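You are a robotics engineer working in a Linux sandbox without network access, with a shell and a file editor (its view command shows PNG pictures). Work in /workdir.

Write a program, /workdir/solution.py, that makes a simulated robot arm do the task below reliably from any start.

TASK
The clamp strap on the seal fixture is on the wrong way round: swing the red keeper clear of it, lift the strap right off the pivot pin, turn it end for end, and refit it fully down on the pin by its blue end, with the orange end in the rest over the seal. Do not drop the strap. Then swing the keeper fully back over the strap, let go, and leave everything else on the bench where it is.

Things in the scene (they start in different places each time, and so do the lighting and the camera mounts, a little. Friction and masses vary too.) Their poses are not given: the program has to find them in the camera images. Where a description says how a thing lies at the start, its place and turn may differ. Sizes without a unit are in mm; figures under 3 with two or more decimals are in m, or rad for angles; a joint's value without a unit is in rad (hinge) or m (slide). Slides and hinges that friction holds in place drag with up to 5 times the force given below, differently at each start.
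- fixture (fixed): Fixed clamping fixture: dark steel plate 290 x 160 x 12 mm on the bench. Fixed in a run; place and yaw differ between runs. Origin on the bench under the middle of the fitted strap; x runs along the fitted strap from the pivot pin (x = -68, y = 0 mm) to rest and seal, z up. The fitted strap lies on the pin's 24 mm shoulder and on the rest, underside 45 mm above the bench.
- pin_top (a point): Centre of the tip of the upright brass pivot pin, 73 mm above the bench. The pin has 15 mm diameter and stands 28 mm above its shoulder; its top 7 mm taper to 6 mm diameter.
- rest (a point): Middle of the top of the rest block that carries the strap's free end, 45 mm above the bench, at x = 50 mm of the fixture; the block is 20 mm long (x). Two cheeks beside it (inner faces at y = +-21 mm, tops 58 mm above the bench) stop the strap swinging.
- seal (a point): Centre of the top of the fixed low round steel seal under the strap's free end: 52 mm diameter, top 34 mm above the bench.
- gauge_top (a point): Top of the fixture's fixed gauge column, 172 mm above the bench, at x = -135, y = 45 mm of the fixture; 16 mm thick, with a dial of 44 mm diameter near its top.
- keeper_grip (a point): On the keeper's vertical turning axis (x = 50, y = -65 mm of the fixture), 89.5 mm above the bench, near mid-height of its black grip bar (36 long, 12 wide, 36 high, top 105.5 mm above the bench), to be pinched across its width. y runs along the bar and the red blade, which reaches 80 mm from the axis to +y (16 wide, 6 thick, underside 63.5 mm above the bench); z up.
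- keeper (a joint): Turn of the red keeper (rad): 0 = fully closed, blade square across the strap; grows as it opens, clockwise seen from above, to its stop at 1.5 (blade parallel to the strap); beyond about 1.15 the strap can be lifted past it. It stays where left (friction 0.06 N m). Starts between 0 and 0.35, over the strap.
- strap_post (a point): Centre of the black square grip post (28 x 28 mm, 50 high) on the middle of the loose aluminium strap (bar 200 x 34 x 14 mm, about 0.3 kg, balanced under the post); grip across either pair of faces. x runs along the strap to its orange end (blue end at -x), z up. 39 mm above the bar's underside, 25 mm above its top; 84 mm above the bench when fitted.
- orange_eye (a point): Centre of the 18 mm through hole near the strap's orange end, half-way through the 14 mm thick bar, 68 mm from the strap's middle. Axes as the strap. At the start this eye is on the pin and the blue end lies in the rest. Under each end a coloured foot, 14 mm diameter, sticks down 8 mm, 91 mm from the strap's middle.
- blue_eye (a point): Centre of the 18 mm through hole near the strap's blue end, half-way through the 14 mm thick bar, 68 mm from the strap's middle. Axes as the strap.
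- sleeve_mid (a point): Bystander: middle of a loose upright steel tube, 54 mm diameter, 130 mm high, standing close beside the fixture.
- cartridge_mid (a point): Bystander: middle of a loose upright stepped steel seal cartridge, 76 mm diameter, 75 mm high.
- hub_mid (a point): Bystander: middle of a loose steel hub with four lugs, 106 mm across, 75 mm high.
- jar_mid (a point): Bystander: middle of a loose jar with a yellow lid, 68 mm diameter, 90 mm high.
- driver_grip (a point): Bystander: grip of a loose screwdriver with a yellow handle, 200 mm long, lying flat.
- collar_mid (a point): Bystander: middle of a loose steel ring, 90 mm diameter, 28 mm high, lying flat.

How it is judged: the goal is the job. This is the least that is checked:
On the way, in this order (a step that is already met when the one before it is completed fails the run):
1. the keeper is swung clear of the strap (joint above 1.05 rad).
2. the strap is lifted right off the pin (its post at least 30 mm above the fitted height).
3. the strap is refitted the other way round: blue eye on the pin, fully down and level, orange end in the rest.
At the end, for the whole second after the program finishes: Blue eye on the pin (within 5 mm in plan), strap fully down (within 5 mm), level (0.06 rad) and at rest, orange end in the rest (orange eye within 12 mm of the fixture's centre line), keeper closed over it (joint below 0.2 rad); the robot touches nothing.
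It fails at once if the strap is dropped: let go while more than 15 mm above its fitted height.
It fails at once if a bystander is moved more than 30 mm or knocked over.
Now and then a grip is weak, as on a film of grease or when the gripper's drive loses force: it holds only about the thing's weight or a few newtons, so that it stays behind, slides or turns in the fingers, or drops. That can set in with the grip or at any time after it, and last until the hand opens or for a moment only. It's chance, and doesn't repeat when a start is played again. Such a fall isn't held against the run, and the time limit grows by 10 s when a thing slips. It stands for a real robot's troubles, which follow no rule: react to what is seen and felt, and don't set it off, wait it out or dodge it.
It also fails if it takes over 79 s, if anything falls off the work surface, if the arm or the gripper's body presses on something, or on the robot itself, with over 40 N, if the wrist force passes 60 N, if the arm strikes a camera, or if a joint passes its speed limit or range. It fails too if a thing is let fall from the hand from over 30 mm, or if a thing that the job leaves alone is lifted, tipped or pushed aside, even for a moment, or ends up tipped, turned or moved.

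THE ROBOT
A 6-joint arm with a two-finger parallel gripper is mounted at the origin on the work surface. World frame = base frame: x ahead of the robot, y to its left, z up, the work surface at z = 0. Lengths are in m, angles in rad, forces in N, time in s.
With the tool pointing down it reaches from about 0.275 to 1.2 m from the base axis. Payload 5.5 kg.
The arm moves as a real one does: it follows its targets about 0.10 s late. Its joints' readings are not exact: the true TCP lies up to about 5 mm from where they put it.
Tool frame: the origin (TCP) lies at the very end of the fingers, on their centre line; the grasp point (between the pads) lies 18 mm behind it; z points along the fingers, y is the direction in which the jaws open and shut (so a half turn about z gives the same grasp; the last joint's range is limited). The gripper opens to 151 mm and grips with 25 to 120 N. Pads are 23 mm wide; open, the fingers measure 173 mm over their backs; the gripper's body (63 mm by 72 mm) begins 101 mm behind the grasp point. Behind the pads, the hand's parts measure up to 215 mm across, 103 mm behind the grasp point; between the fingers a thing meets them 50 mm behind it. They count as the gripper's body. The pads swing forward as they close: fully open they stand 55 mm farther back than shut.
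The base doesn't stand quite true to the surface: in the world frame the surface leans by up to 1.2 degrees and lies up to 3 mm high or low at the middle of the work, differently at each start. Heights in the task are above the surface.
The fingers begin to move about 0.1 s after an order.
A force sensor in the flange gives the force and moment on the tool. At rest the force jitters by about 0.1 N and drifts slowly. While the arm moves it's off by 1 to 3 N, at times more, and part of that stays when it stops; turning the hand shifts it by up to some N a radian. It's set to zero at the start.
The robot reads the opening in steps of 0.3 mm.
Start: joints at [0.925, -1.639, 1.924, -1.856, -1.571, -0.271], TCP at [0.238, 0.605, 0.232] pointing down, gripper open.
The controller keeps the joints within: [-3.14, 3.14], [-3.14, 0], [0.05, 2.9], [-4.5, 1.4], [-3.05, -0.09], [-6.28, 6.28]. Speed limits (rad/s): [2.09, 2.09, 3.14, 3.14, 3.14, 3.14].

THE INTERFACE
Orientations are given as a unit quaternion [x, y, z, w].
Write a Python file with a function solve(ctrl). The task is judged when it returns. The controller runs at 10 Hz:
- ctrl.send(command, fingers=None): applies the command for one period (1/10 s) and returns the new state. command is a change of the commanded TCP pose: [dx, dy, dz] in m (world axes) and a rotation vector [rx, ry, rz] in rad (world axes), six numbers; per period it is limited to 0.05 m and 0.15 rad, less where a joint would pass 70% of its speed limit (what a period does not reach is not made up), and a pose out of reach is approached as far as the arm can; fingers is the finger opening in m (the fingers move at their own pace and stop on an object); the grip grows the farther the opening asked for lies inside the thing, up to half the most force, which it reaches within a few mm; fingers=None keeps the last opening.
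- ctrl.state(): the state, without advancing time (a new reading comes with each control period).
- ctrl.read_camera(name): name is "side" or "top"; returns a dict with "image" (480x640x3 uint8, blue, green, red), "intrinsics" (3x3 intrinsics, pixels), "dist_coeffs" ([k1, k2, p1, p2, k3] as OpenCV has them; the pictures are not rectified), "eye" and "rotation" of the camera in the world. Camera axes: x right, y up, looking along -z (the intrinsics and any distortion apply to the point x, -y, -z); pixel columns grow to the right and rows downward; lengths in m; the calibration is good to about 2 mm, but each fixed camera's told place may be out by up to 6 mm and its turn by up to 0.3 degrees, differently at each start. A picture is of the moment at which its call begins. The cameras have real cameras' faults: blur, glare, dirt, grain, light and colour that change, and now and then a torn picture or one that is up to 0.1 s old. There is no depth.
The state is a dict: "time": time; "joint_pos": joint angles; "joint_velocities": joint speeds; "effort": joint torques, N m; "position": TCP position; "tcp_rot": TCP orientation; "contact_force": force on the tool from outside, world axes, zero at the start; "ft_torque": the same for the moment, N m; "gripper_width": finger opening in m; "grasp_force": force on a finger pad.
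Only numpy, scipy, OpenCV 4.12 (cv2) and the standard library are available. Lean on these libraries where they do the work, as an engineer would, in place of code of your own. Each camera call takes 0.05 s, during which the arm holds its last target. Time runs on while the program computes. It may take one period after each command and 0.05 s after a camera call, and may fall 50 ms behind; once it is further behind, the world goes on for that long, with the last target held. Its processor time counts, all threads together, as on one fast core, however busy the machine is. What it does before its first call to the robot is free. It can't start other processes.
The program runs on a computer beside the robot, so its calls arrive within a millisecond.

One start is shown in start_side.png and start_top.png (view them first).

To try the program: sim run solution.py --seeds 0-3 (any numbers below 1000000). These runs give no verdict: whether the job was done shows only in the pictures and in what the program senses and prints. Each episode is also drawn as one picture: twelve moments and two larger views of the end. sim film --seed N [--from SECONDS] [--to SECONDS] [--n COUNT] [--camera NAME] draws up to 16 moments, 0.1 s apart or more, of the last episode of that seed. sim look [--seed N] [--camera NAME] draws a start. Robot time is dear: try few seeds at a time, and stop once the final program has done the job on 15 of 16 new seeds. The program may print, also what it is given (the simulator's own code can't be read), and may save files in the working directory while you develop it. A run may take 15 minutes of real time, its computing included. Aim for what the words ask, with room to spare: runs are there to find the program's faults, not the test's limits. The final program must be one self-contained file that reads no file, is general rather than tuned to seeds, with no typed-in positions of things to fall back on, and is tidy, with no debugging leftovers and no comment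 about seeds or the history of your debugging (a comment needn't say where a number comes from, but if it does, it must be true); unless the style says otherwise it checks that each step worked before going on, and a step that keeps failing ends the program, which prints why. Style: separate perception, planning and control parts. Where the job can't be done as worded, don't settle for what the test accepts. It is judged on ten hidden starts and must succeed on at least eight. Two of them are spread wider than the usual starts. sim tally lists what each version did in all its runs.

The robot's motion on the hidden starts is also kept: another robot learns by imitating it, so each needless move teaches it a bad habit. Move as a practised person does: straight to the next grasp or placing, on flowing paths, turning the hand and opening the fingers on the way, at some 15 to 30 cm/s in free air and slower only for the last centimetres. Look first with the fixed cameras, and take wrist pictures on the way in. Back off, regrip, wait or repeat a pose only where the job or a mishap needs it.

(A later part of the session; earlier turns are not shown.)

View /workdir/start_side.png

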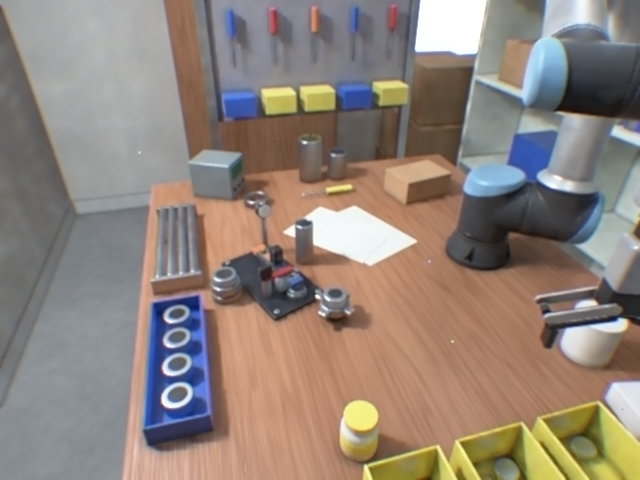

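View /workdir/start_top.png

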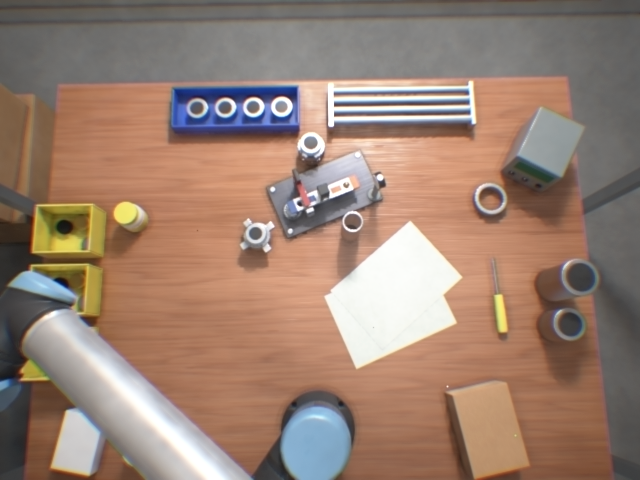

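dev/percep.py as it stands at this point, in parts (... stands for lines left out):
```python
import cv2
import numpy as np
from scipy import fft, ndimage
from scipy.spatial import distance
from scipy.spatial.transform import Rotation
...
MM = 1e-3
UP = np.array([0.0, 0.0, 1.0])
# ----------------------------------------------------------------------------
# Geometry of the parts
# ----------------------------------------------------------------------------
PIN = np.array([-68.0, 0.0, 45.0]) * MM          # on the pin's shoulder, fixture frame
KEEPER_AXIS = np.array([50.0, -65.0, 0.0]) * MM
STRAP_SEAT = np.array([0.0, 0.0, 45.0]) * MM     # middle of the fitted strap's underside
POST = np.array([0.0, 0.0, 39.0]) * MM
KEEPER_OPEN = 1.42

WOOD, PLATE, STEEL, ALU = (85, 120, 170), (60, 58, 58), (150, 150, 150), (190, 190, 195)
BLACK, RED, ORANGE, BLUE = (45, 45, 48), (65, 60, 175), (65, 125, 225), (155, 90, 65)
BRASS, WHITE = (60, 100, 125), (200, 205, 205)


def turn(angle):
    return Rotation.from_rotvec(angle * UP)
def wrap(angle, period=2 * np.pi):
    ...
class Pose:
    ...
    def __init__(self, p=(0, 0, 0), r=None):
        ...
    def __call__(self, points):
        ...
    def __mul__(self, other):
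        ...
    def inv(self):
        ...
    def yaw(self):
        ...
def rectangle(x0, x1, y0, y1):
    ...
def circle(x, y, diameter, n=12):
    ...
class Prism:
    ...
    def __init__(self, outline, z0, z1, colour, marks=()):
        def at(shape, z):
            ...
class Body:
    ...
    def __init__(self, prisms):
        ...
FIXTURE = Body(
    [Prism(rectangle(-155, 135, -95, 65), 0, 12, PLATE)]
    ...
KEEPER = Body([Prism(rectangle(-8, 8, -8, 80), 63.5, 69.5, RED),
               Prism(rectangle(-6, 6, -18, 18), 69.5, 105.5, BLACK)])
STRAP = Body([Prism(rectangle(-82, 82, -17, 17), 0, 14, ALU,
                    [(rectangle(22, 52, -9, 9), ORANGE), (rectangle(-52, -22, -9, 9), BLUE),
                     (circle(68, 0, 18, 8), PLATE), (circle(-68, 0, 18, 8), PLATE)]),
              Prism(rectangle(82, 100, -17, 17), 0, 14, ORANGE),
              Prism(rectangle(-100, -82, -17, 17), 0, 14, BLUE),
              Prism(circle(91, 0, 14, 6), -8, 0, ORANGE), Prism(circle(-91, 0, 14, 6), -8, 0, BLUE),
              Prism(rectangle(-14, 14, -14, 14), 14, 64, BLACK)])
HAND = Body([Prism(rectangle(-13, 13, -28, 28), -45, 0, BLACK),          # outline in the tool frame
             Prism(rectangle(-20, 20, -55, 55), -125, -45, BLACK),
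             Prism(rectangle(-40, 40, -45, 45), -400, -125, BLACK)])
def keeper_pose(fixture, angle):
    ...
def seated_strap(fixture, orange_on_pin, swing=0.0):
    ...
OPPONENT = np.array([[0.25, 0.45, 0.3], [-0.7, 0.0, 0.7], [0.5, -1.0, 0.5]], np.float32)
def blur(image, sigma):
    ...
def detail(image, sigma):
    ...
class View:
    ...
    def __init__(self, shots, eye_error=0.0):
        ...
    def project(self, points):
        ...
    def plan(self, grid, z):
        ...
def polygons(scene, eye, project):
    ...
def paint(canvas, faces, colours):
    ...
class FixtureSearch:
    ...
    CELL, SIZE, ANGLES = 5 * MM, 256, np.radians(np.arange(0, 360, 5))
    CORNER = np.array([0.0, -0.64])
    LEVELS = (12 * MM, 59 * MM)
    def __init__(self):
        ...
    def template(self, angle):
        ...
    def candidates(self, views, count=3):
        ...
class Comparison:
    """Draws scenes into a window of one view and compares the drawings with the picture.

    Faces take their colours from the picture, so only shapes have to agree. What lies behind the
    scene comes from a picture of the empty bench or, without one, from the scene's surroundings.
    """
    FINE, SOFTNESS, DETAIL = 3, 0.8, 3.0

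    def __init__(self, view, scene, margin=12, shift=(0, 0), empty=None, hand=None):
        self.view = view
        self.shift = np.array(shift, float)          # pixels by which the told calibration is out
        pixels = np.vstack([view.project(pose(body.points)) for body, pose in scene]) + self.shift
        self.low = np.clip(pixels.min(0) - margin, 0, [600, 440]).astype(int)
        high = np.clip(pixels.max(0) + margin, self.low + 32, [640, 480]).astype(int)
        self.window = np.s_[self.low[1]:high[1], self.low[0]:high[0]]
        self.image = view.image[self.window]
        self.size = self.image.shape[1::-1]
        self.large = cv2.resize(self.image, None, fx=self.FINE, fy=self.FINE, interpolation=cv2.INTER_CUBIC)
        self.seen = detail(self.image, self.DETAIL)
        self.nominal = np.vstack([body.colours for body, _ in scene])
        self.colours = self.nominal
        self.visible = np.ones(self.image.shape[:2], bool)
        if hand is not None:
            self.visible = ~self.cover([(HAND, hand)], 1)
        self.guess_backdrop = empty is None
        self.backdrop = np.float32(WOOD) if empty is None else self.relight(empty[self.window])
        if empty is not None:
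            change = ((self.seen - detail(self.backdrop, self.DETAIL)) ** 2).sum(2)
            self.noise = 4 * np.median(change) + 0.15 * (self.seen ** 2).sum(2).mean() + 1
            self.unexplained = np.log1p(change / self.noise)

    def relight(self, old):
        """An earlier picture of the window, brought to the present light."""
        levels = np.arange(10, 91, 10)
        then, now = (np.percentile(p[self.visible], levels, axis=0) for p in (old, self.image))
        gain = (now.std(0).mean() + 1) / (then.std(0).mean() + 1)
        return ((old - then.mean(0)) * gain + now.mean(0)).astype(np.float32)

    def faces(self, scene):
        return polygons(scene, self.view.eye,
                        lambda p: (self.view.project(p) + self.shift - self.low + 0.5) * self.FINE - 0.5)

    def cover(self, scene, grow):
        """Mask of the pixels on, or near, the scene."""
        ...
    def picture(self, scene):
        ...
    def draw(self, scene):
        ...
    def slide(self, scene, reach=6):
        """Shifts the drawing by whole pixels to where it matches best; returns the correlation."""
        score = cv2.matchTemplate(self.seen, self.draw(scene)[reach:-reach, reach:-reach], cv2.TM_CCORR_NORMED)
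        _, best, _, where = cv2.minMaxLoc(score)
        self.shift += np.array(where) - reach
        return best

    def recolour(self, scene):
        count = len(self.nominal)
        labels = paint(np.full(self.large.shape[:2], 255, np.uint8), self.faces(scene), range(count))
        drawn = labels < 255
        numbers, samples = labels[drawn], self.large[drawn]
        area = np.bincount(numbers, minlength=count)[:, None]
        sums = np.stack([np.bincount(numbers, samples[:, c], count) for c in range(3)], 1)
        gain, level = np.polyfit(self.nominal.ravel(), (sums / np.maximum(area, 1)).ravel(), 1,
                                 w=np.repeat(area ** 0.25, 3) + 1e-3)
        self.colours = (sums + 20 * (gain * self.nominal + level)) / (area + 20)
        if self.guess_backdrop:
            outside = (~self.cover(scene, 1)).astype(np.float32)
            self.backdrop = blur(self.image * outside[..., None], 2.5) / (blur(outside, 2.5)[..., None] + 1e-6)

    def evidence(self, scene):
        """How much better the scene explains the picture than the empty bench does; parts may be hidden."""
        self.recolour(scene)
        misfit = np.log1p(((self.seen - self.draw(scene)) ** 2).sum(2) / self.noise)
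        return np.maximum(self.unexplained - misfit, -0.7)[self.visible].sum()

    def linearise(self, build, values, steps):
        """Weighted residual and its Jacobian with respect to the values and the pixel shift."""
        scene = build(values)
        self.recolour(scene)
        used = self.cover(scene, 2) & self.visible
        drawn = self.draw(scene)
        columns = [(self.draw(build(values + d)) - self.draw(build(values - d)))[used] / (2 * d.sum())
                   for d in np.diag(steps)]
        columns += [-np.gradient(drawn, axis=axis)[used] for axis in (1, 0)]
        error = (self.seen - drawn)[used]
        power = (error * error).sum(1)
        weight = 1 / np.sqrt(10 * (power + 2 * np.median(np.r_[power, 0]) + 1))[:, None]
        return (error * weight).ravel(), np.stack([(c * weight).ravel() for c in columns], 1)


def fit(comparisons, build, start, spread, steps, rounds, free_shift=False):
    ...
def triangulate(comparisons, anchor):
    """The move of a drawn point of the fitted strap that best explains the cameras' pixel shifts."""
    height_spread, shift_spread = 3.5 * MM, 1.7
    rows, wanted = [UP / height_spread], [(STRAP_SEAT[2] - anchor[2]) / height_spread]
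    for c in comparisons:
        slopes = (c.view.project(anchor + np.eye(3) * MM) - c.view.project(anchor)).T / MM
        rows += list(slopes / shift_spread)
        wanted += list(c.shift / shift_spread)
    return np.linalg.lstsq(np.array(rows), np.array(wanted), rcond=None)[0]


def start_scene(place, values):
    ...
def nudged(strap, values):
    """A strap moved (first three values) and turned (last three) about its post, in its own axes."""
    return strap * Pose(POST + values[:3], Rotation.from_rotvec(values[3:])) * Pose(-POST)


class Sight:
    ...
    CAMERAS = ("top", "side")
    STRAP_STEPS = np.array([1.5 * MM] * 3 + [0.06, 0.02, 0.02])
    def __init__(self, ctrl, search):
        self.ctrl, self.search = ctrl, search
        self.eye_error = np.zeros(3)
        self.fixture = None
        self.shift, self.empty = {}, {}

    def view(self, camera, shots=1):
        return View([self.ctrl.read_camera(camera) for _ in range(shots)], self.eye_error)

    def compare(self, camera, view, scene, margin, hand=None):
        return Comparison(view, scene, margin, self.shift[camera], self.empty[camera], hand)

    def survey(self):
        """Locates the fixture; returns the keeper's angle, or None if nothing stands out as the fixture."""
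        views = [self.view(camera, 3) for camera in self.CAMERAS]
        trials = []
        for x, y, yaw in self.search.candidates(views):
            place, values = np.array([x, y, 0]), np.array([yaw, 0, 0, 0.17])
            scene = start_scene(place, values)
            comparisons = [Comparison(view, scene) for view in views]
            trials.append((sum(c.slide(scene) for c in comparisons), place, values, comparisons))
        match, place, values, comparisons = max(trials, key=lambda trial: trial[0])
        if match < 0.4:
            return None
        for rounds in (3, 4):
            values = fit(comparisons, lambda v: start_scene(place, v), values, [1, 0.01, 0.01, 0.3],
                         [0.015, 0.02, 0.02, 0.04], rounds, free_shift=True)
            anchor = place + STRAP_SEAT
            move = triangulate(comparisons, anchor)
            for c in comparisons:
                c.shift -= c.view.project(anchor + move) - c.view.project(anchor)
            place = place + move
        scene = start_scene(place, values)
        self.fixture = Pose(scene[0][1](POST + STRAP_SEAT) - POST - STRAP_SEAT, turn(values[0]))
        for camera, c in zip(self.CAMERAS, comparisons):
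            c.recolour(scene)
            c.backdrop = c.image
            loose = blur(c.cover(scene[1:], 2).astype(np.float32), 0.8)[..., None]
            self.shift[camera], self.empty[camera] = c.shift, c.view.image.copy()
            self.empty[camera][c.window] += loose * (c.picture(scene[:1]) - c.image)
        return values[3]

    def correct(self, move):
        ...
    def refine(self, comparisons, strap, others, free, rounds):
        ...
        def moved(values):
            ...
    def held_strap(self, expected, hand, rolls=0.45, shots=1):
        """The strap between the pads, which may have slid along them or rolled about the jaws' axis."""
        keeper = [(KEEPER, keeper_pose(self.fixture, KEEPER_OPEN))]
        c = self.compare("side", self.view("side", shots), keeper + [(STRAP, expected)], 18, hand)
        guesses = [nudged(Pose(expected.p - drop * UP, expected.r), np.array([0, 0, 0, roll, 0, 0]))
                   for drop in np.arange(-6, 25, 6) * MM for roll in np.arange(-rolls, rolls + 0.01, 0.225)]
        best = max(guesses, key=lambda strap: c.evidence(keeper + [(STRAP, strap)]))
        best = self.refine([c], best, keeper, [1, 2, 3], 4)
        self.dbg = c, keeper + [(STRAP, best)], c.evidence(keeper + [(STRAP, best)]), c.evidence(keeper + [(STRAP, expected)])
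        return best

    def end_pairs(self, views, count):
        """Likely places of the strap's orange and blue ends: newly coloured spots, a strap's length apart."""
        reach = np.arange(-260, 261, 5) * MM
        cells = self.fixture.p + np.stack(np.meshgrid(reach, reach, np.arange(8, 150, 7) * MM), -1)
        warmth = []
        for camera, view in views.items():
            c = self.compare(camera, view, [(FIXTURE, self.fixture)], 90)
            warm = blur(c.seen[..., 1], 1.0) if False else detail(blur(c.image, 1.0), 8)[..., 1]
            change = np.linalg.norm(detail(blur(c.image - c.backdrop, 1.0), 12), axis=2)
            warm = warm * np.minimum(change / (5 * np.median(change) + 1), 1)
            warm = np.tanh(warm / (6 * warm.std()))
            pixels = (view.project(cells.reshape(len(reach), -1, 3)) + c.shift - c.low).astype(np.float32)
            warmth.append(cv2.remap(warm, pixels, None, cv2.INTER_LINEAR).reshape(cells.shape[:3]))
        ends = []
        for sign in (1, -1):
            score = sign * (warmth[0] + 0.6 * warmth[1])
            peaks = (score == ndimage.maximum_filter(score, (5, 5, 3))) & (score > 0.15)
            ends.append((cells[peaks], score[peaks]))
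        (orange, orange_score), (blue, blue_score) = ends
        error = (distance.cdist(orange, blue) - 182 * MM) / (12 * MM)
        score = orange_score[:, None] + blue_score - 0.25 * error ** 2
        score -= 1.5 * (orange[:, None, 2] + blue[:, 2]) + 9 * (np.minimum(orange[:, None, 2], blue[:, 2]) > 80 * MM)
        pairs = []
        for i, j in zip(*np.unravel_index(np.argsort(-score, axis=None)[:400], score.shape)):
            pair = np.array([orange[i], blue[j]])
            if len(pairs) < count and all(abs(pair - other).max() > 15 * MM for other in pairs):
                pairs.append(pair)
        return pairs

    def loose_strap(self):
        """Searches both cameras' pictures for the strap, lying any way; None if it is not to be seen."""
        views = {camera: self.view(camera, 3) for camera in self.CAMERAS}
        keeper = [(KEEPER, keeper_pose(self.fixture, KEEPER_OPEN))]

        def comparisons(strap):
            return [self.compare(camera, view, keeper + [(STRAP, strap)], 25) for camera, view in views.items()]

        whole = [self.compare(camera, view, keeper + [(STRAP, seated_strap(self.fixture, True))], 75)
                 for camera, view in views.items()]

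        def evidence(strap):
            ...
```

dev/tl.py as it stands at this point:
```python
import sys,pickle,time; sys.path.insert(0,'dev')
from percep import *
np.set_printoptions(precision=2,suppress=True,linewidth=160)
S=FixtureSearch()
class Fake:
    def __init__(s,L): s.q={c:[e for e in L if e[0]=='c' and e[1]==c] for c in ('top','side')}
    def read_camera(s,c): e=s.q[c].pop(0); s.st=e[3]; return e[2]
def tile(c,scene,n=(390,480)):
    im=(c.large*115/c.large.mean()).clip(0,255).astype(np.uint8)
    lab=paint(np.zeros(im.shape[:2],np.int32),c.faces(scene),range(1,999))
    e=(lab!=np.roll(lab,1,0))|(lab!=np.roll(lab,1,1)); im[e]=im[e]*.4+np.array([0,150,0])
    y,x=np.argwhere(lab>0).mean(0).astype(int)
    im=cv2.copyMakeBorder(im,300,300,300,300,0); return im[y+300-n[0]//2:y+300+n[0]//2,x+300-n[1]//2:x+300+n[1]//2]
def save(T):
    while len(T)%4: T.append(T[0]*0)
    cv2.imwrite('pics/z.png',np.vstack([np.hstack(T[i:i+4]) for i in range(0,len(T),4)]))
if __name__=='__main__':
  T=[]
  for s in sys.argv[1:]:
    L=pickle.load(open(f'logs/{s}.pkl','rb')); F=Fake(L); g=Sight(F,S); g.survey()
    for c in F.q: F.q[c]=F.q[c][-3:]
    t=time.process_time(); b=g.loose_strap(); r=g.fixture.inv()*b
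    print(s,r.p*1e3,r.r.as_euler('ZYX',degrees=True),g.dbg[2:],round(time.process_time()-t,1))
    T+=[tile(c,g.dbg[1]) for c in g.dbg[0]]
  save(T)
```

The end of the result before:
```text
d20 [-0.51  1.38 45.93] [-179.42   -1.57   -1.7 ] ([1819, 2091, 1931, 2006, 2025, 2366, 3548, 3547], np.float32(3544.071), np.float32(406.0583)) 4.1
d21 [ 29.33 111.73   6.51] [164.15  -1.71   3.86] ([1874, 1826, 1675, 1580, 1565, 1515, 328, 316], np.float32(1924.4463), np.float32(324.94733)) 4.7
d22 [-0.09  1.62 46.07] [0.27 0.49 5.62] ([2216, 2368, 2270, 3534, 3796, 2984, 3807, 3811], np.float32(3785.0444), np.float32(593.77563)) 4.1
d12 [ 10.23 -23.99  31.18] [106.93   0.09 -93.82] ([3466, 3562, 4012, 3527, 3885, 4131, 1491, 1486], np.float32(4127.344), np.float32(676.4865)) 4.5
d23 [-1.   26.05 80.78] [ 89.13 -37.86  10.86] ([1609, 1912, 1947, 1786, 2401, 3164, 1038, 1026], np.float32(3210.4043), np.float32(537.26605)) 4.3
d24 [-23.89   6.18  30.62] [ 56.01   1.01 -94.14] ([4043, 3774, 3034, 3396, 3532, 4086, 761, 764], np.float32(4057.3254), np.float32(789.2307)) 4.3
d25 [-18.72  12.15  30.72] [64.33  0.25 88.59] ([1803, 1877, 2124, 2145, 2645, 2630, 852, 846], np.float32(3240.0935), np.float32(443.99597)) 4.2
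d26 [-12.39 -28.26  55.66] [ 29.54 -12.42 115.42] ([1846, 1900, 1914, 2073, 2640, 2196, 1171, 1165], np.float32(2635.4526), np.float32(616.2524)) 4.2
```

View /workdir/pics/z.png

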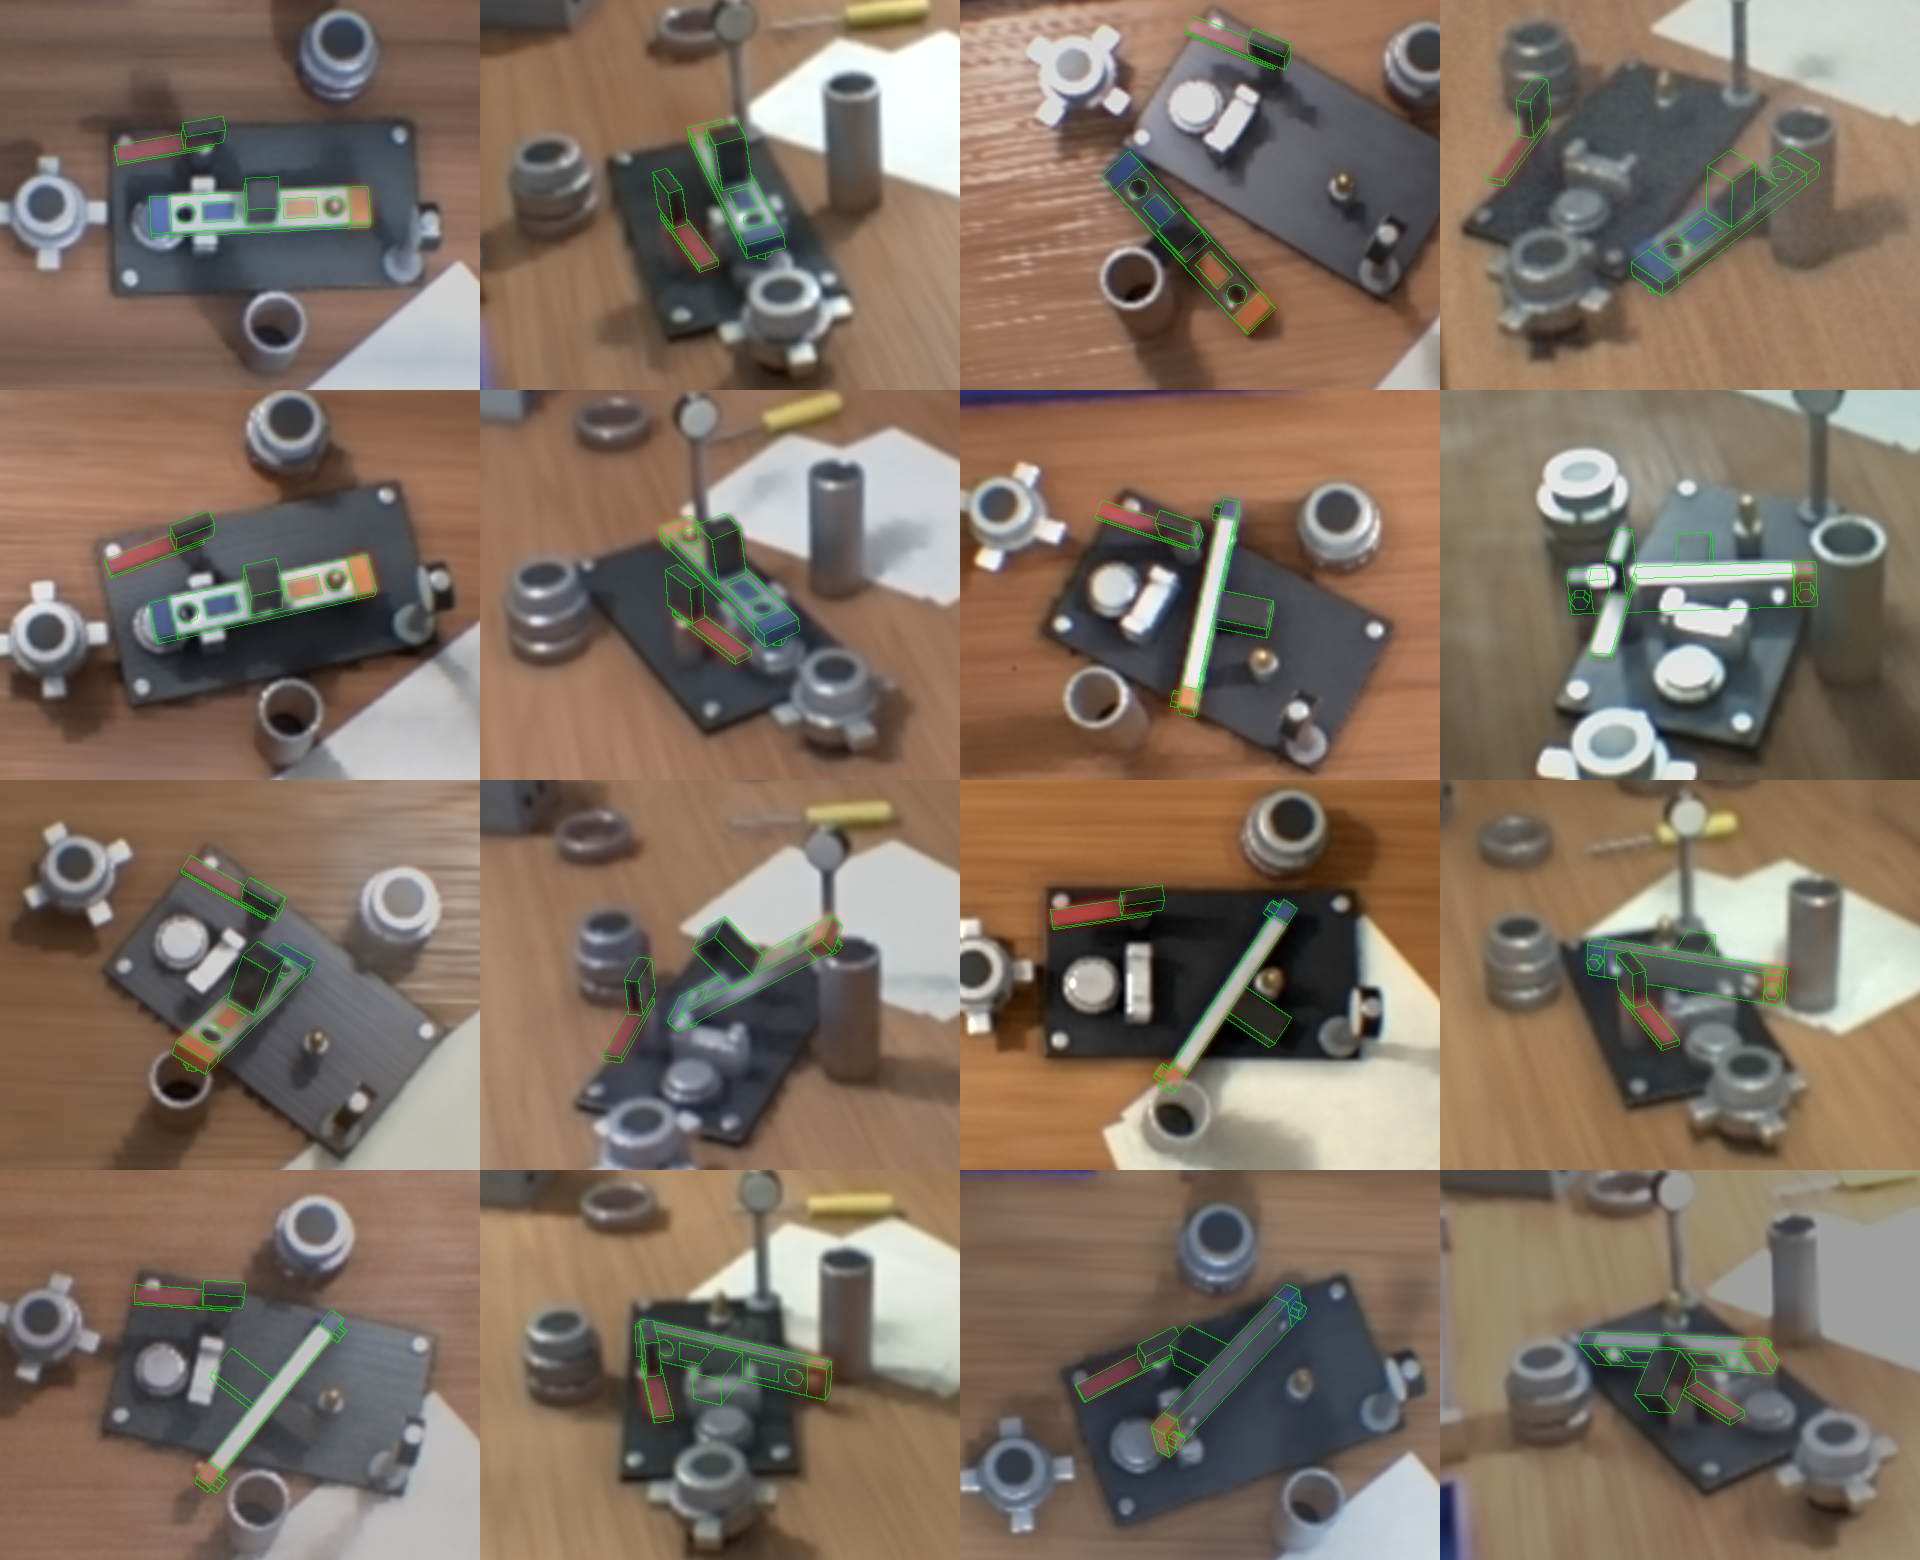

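```bash
cd /workdir; python3 - <<'E'
s=open('dev/percep.py').read()
def rep(a,b):
    global s
    assert a in s,a
    s=s.replace(a,b)
# Comparison: backdrop set from outside
rep("shift=(0, 0), empty=None, hand=None):","shift=(0, 0), hand=None):")
a=s.index("        self.guess_backdrop = empty is None"); b=s.index("    def faces(self, scene):")
s=s[:a]+'''        self.backdrop = np.float32(WOOD)
        self.noise = self.unexplained = None

    def set_backdrop(self, empty):
        self.backdrop = empty[self.window]
        change = ((self.seen - detail(self.backdrop, self.DETAIL)) ** 2).sum(2)
        self.noise = 4 * np.median(change) + 0.15 * (self.seen ** 2).sum(2).mean() + 1
        self.unexplained = np.log1p(change / self.noise)

    def relight(self, old):
        """An earlier picture from the same camera, brought to the present light."""
        levels = np.arange(10, 91, 10)
        then, now = (np.percentile(p[self.visible], levels, axis=0) for p in (old[self.window], self.image))
        gain = (now.std(0).mean() + 1) / (then.std(0).mean() + 1)
        return ((old - then.mean(0)) * gain + now.mean(0)).astype(np.float32)

'''+s[b:]
rep("if self.guess_backdrop:","if self.unexplained is None:")
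a=s.index("    def compare(self, camera"); b=s.index("    def survey(self)")
s=s[:a]+'''    def empty_bench(self, camera, view, parts, hand=None):
        """The view as it would be without strap and keeper: the first picture, patched with a drawing."""
        scene = [(FIXTURE, self.leaning)] + parts
        c = Comparison(view, scene, 12, self.shift[camera], hand)
        empty = c.relight(self.first[camera])
        c.recolour(scene)
        c.backdrop = old = empty[c.window]
        drawn = c.picture(scene[:1])
        misfit = [blur((detail(c.image - p, 3) ** 2).sum(2), 2) for p in (drawn, old)]
        patch = c.cover([(body, self.leaning * pose) for body, pose in self.first_parts], 2) | (misfit[0] < misfit[1])
        old += blur(patch.astype(np.float32), 0.8)[..., None] * (drawn - old)
        return empty

    def compare(self, camera, view, empty, scene, margin, hand=None):
        comparison = Comparison(view, scene, margin, self.shift[camera], hand)
        comparison.set_backdrop(empty)
        return comparison

'''+s[b:]
a=s.index("        for camera, c in zip(self.CAMERAS, comparisons):\n            c.recolour"); b=s.index("        return values[3]")
s=s[:a]+'''        self.lean = self.fixture.inv() * scene[0][1]
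        self.first_parts = [(body, scene[0][1].inv() * pose) for body, pose in scene[1:]]
        for camera, c in zip(self.CAMERAS, comparisons):
            self.shift[camera], self.first[camera] = c.shift, c.view.image
'''+s[b:]
rep("        self.fixture = None\n        self.shift, self.empty = {}, {}\n","""        self.fixture = self.lean = self.first_parts = None
        self.shift, self.first = {}, {}

    @property
    def leaning(self):
        return self.fixture * self.lean
""")
rep('''        c = self.compare("side", self.view("side", shots), keeper + [(STRAP, expected)], 18, hand)
''','''        view, parts = self.view("side", shots), keeper + [(STRAP, expected)]
        c = self.compare("side", view, self.empty_bench("side", view, parts, hand), parts, 18, hand)
''')
rep("def end_pairs(self, views, count)","def end_pairs(self, comparisons, count)")
rep('''        for camera, view in views.items():
            c = self.compare(camera, view, [(FIXTURE, self.fixture)], 90)
            warm = blur(c.seen[..., 1], 1.0) if False else detail''','''        for c in comparisons:
            warm = detail''')
rep("(view.project(cells","(c.view.project(cells")
a=s.index("        def comparisons(strap):")
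s=s[:a]+'''        empty = {camera: self.empty_bench(camera, view, keeper) for camera, view in views.items()}

        def compare(strap, margin):
            return [self.compare(camera, views[camera], empty[camera], keeper + [(STRAP, strap)], margin)
                    for camera in self.CAMERAS]

        def evidence(strap):
            return sum(c.evidence(keeper + [(STRAP, strap)]) for c in wide)

        def rolled(strap, count):
            return [strap * Pose(BAR_MIDDLE, Rotation.from_rotvec([roll, 0, 0])) * Pose(-BAR_MIDDLE)
                    for roll in np.arange(count) * 2 * np.pi / count]

        def best_of(guesses, count, rounds):
            return max((self.refine(compare(strap, 12), strap, keeper, list(range(6)), rounds)
                        for strap in sorted(guesses, key=evidence)[-count:]), key=evidence)

        seats = [seated_strap(self.fixture, way) for way in (True, False)]
        wide, guesses = compare(seats[0], 75), list(seats)
        for orange, blue in self.end_pairs(wide, 8):
            along = Rotation.align_vectors([orange - blue, UP], [[1, 0, 0], UP], [np.inf, 1])[0]
            guesses += rolled(Pose((orange + blue) / 2, along) * Pose(-BAR_MIDDLE), 10)
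        best = best_of(guesses, 4, 4)
        wide = compare(best, 25)
        turns = rolled(best, 24)
        best = best_of([max(turns[i:i + 3], key=evidence) for i in range(0, 24, 3)], 4, 6)
        self.dbg = wide, keeper + [(STRAP, best)], [round(evidence(s)) for s in rolled(best,12)], sum(c.evidence(keeper + [(STRAP, Pose((0,0,-1))*best)]) for c in wide)
        return best
'''
rep("KEEPER_OPEN = 1.42\n","KEEPER_OPEN = 1.42\nBAR_MIDDLE = np.array([0.0, 0.0, 7.0]) * MM\n")
rep("Pose(POST + values[:3], Rotation.from_rotvec(values[3:])) * Pose(-POST)","Pose(BAR_MIDDLE + values[:3], Rotation.from_rotvec(values[3:])) * Pose(-BAR_MIDDLE)")
rep("guesses = [nudged(Pose(expected.p - drop * UP, expected.r), np.array([0, 0, 0, roll, 0, 0]))","guesses = [Pose(expected(POST) - drop * UP, expected.r * Rotation.from_rotvec([roll, 0, 0])) * Pose(-POST)")
open('dev/percep.py','w').write(s)
E
export OMP_NUM_THREADS=1; python3 dev/tl.py d20 d21 d22 d12 d23 d24 d25 d26
```

View /workdir/pics/z.png

```text
d20 [-0.52  1.73 45.91] [-179.54   -1.73   -2.39] ([2452, 1465, 1069, 709, 586, 1295, 1266, 1211, 1094, 816, 735, 1491], np.float32(425.2221)) 3.4
d21 [ 28.41 107.68   8.41] [163.84  -0.49  24.27] ([2063, 1598, 939, 897, 1177, 1387, 1793, 1624, 1121, 1099, 1383, 1606], np.float32(322.16772)) 4.2
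d22 [ 0.06  1.43 45.94] [-179.75   -0.29   -4.64] ([2528, 1483, 1024, 768, 698, 1220, 1406, 1138, 1113, 820, 790, 1559], np.float32(464.58316)) 3.6
d12 [ 10.04 -23.98  31.39] [106.82   0.86 -93.73] ([3243, 1417, 1712, 1387, 1313, 1511, 3054, 1478, 1560, 1129, 1457, 1580], np.float32(594.6161)) 3.7
d23 [-0.51 26.28 80.82] [ 89.54 -37.71   8.71] ([2535, 1311, 716, 639, 879, 1118, 1527, 1234, 836, 799, 1120, 1267], np.float32(507.96487)) 3.8
d24 [-23.55   6.23  30.74] [ 55.97   0.69 -94.97] ([2968, 1382, 1233, 1554, 1662, 1480, 2844, 1331, 1079, 1008, 1404, 1464], np.float32(575.7595)) 3.6
d25 [-6.19  6.58 30.83] [ 64.38  -0.01 -91.56] ([2516, 450, 725, 939, 1029, 907, 2418, 388, 463, 368, 776, 779], np.float32(283.36664)) 3.7
d26 [-11.97 -28.16  54.55] [ 29.48 -12.5  111.06] ([2251, 1234, 1498, 1469, 1597, 1164, 1969, 1090, 1458, 1311, 1390, 1165], np.float32(529.4126)) 3.7
```

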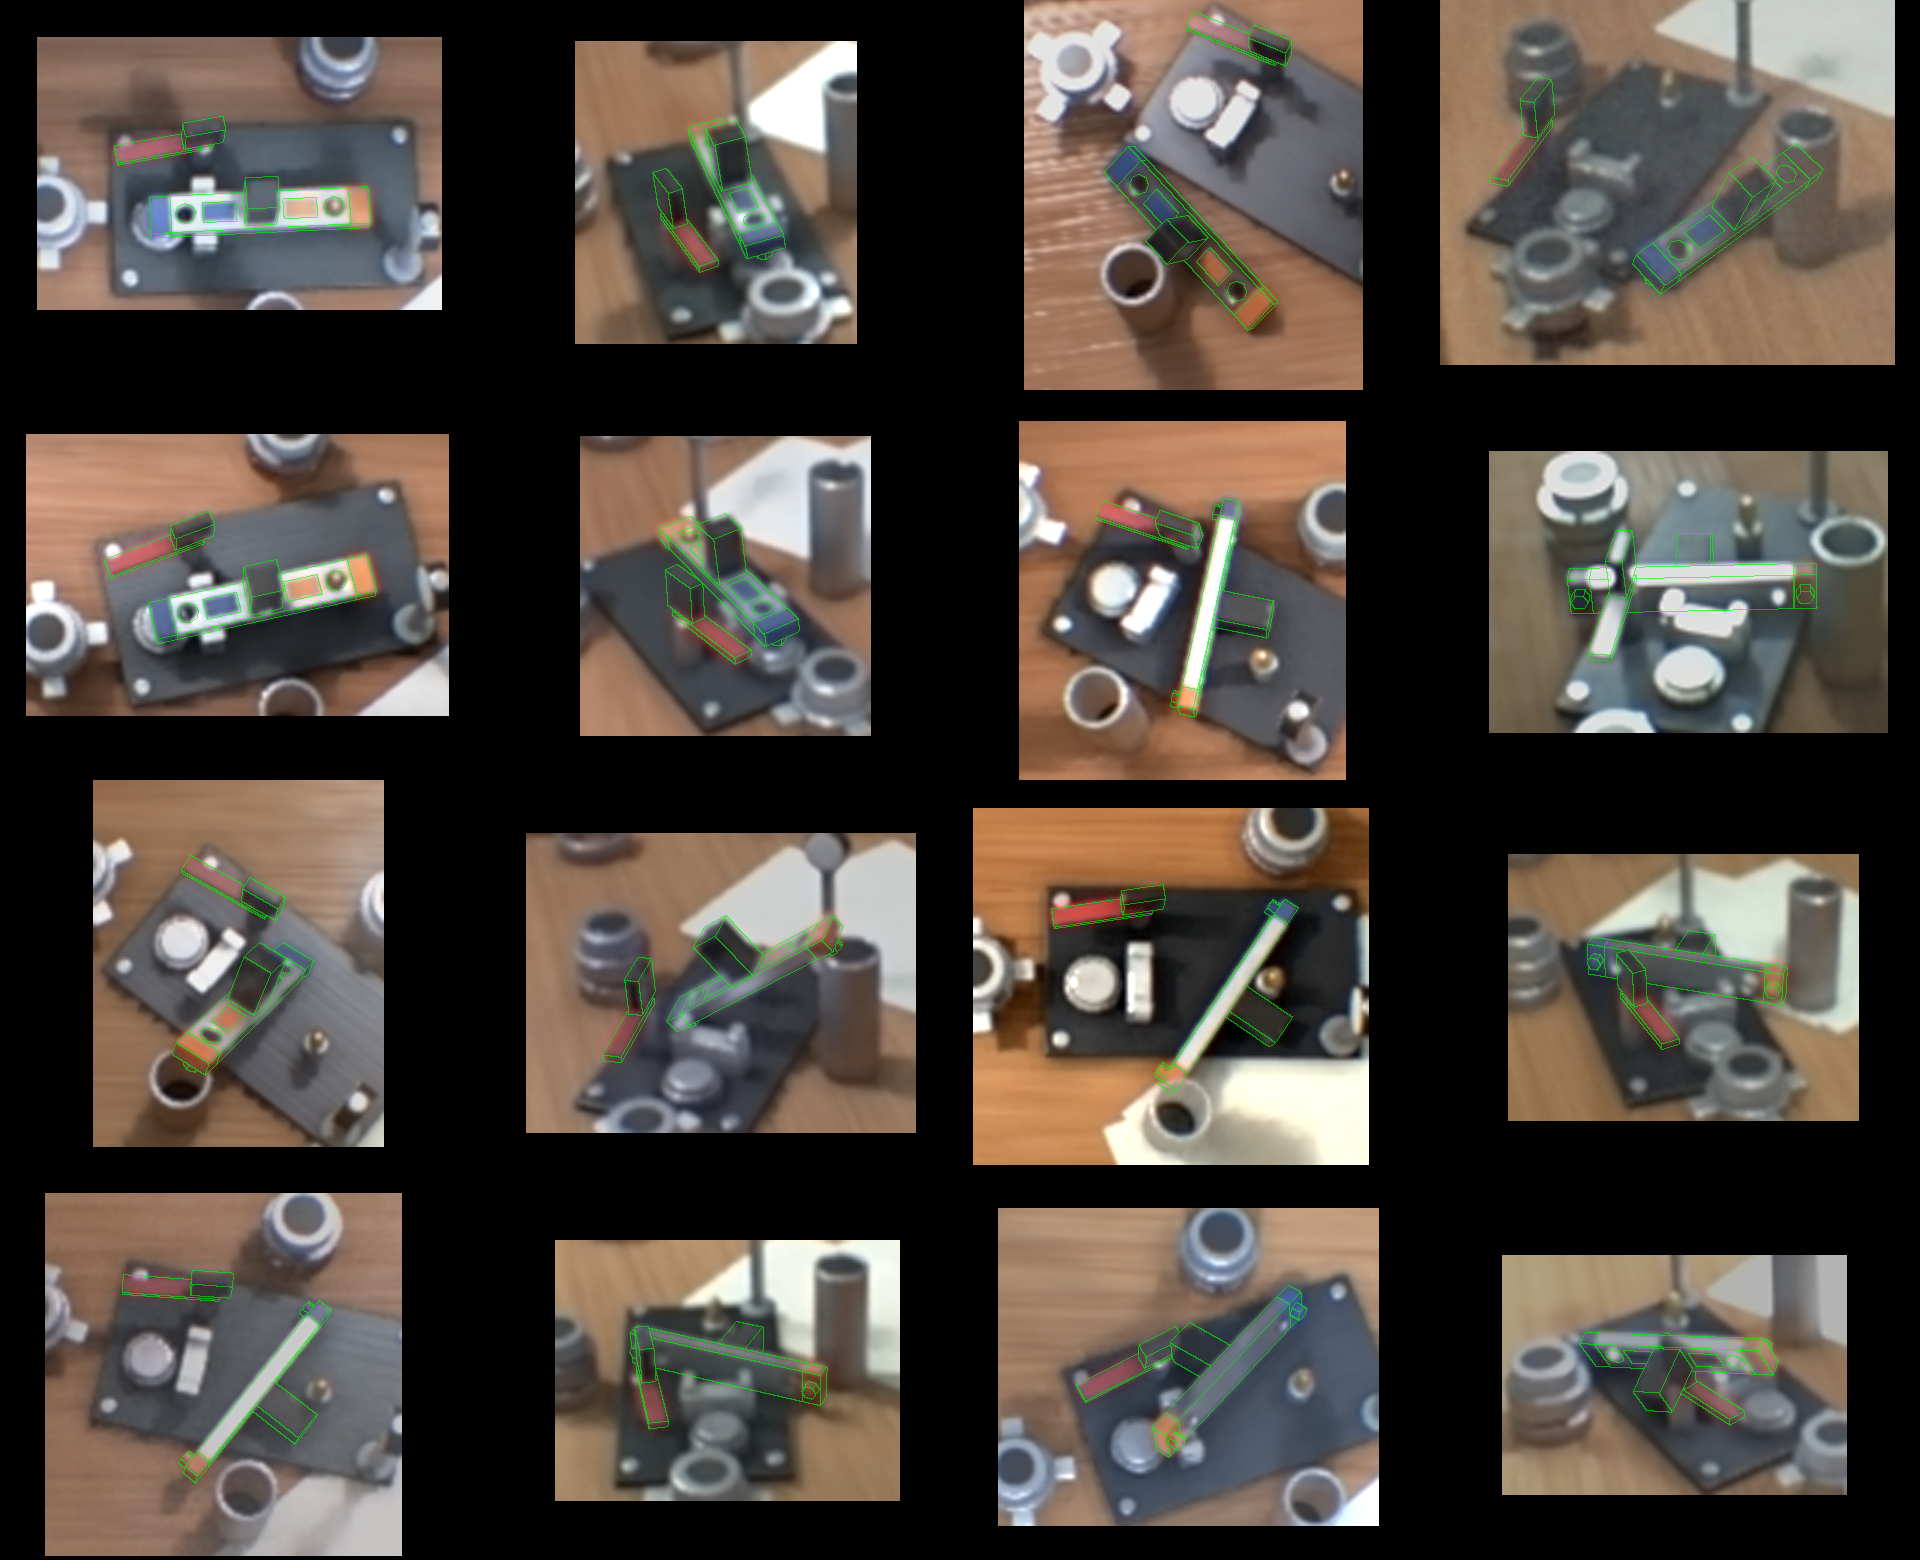

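```bash
cd /workdir; python3 - <<'E'
s=open('dev/percep.py').read()
def rep(a,b):
    global s
    assert a in s,a
    s=s.replace(a,b)
rep("    def recolour(self, scene):\n",'''    def recolour(self, scene, trust=0.0):
        """Takes the faces' colours from the picture; painted faces keep a share (trust) of their known ones."""
''')
rep('''        self.colours = (sums + 20 * (gain * self.nominal + level)) / (area + 20)
''','''        known = max(gain, 0.2) * self.nominal + level
        self.colours = (sums + 20 * known) / (area + 20)
        self.colours += trust * self.painted * (known - self.colours)
''')
rep("        self.colours = self.nominal\n","""        self.colours = self.nominal
        self.painted = ((np.ptp(self.nominal, axis=1) > 20) | (self.nominal.max(1) <= max(BLACK)))[:, None]
""")
rep("        self.recolour(scene)\n        misfit","        self.recolour(scene, TRUST)\n        misfit")
rep("KEEPER_OPEN = 1.42\n","KEEPER_OPEN = 1.42\nTRUST=0.5\n")
rep("[round(evidence(s)) for s in rolled(best,12)]","[round(evidence(s)) for s in rolled(best,2)+rolled(best*Pose(r=turn(np.pi)),2)]")
open('dev/percep.py','w').write(s)
E
export OMP_NUM_THREADS=1; python3 dev/tl.py d20 d21 d22 d12 d23 d24 d25 d26
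cat > dev/th.py <<'E'
import sys; sys.path.insert(0,'dev')
from tl import *
T=[]
for s in ('0','3','14','8'):
    L=pickle.load(open(f'logs/{s}.pkl','rb')); F=Fake(L); g=Sight(F,S); g.survey()
    e=F.q['side'][0]; st=e[3]; hand=Pose(st['position'],Rotation.from_quat(st['tcp_rot']))
    g.correct((hand.p-g.fixture.p)*[1,1,0])
    ex=seated_strap(g.fixture,False); ex.p[2]=hand.p[2]-.031
    for dz,dy,roll in ((0,0,0),(.015,0,0),(.008,.004,.3),(.02,-.003,-.25)):
        F.q['side']=[e]; t=time.process_time(); x=ex*Pose(POST+[0,dy,dz],Rotation.from_rotvec([roll,0,0]))*Pose(-POST)
        b=g.held_strap(x,hand); r=ex.inv()*b
        print(s,r.p*1e3,r.r.as_rotvec(),g.dbg[2:],round(time.process_time()-t,2))
        T.append(tile(*g.dbg[:2]))
save(T)
E
python3 dev/th.py
```

View /workdir/pics/z.png

```text
d20 [-0.52  1.73 45.91] [-179.54   -1.73   -2.39] ([2400, 1179, 1965, 1060], np.float32(390.2846)) 3.5
d21 [ 28.45 107.66   8.56] [163.87  -0.56  24.36] ([1881, 1528, 1583, 1443], np.float32(99.89551)) 4.0
d22 [ 0.06  1.43 45.94] [-179.75   -0.29   -4.64] ([2440, 1189, 1908, 983], np.float32(457.36548)) 3.4
d12 [ 10.04 -23.98  31.39] [106.82   0.86 -93.73] ([2890, 2635, 2819, 2610], np.float32(391.43793)) 3.7
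d23 [-0.51 26.28 80.82] [ 89.54 -37.71   8.71] ([2333, 1175, 1977, 1092], np.float32(367.09103)) 3.5
d24 [-23.55   6.23  30.74] [ 55.97   0.69 -94.97] ([2898, 2814, 2802, 2694], np.float32(565.95435)) 3.6
d25 [-6.19  6.58 30.83] [ 64.38  -0.01 -91.56] ([2390, 2215, 2236, 2060], np.float32(236.8117)) 3.6
d26 [-11.97 -28.16  54.55] [ 29.48 -12.5  111.06] ([2011, 1748, 1930, 1659], np.float32(523.79407)) 3.5
0 [ 0.   -0.4   0.06] [0.02 0.   0.  ] (np.float32(1036.3442), np.float32(1028.67)) 0.19
0 [-0.   -0.69 -0.14] [ 0.03  0.   -0.  ] (np.float32(1000.94055), np.float32(201.20511)) 0.19
0 [-0.   -0.28  0.18] [0.03 0.   0.  ] (np.float32(968.49646), np.float32(365.1938)) 0.19
0 [-0.   -0.73 -0.24] [0.04 0.   0.  ] (np.float32(943.98505), np.float32(35.455364)) 0.19
3 [-0.    2.58 -0.28] [0.03 0.   0.  ] (np.float32(736.6759), np.float32(703.31433)) 0.17
3 [ 0.    5.13 -0.11] [ 0.12  0.   -0.  ] (np.float32(692.6637), np.float32(437.37274)) 0.16
3 [-0.    3.99 -0.45] [ 0.06 -0.    0.  ] (np.float32(695.08435), np.float32(369.06616)) 0.17
3 [ 0.    3.54 -0.34] [ 0.08  0.   -0.  ] (np.float32(681.02295), np.float32(366.25342)) 0.17
14 [-0.    8.64 -8.53] [ 0.3  0.  -0. ] (np.float32(670.52893), np.float32(549.8938)) 0.19
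14 [ 0.    4.96 -5.54] [ 0.3 -0.   0. ] (np.float32(710.3873), np.float32(63.81765)) 0.18
14 [ -0.    15.65 -14.18] [0.32 0.   0.  ] (np.float32(683.6566), np.float32(13.019794)) 0.19
14 [-0.    3.4  -4.47] [0.27 0.   0.  ] (np.float32(725.75366), np.float32(100.76724)) 0.19
8 [ -0.   -11.54 -28.62] [-0.25 -0.   -0.  ] (np.float32(1119.4418), np.float32(-106.04785)) 0.24
8 [ -0.   -17.73 -10.67] [-0.81  0.    0.  ] (np.float32(470.72086), np.float32(-206.31406)) 0.25
8 [  0.     1.73 -15.18] [-0.3 -0.  -0. ] (np.float32(209.75119), np.float32(-238.62183)) 0.25
8 [ -0.   -30.81   2.39] [-0.86  0.    0.  ] (np.float32(334.2895), np.float32(-130.84439)) 0.25
```

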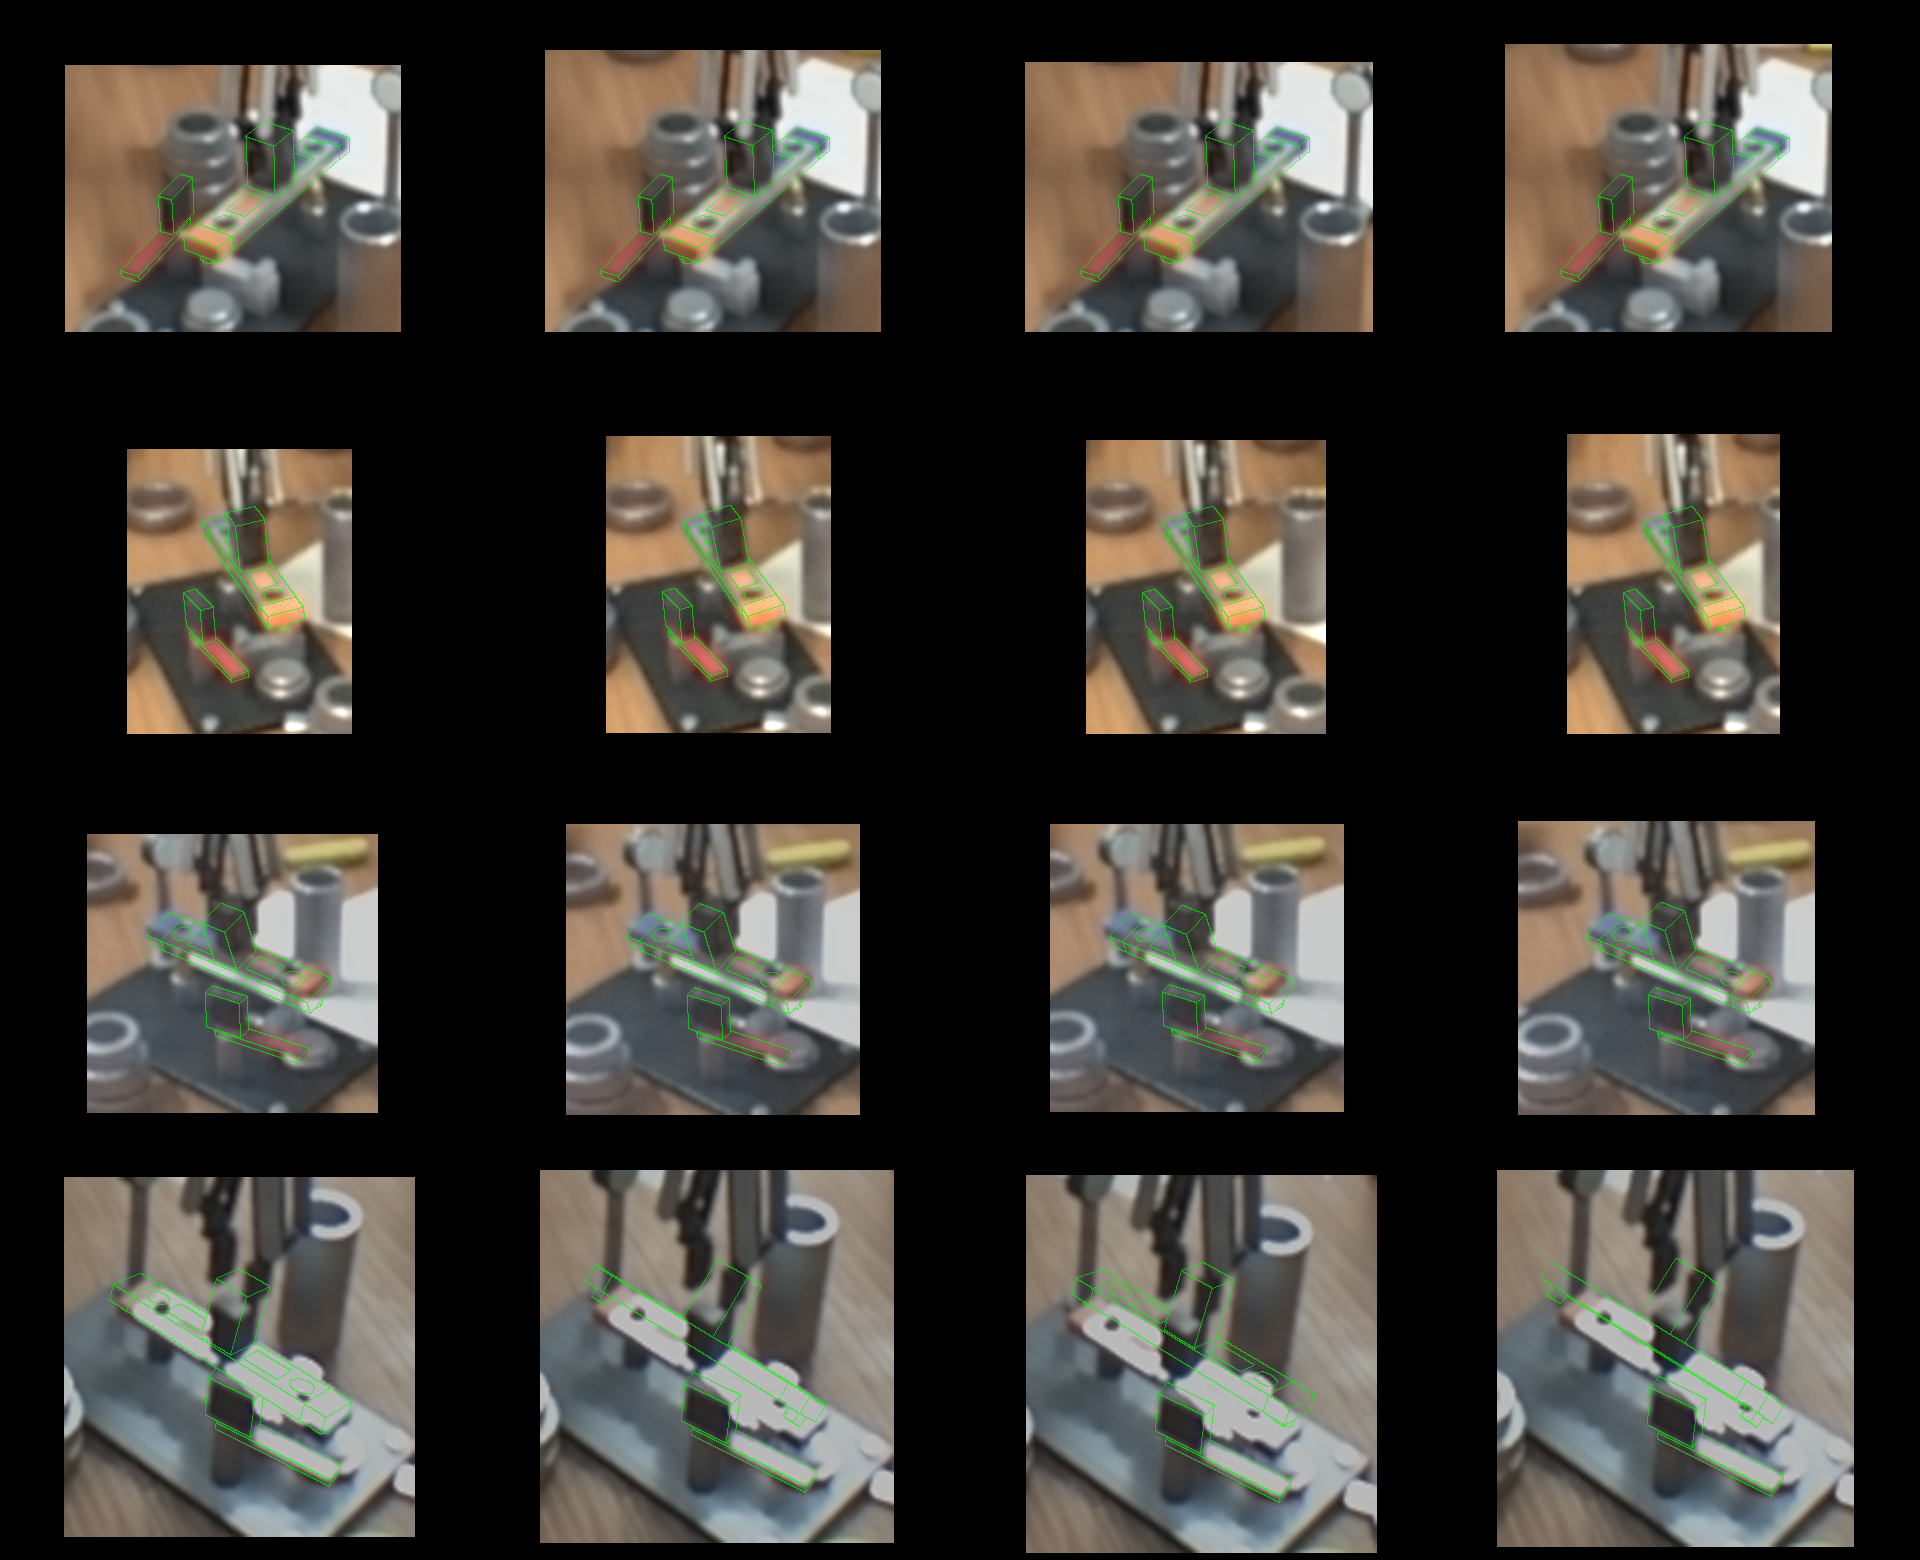

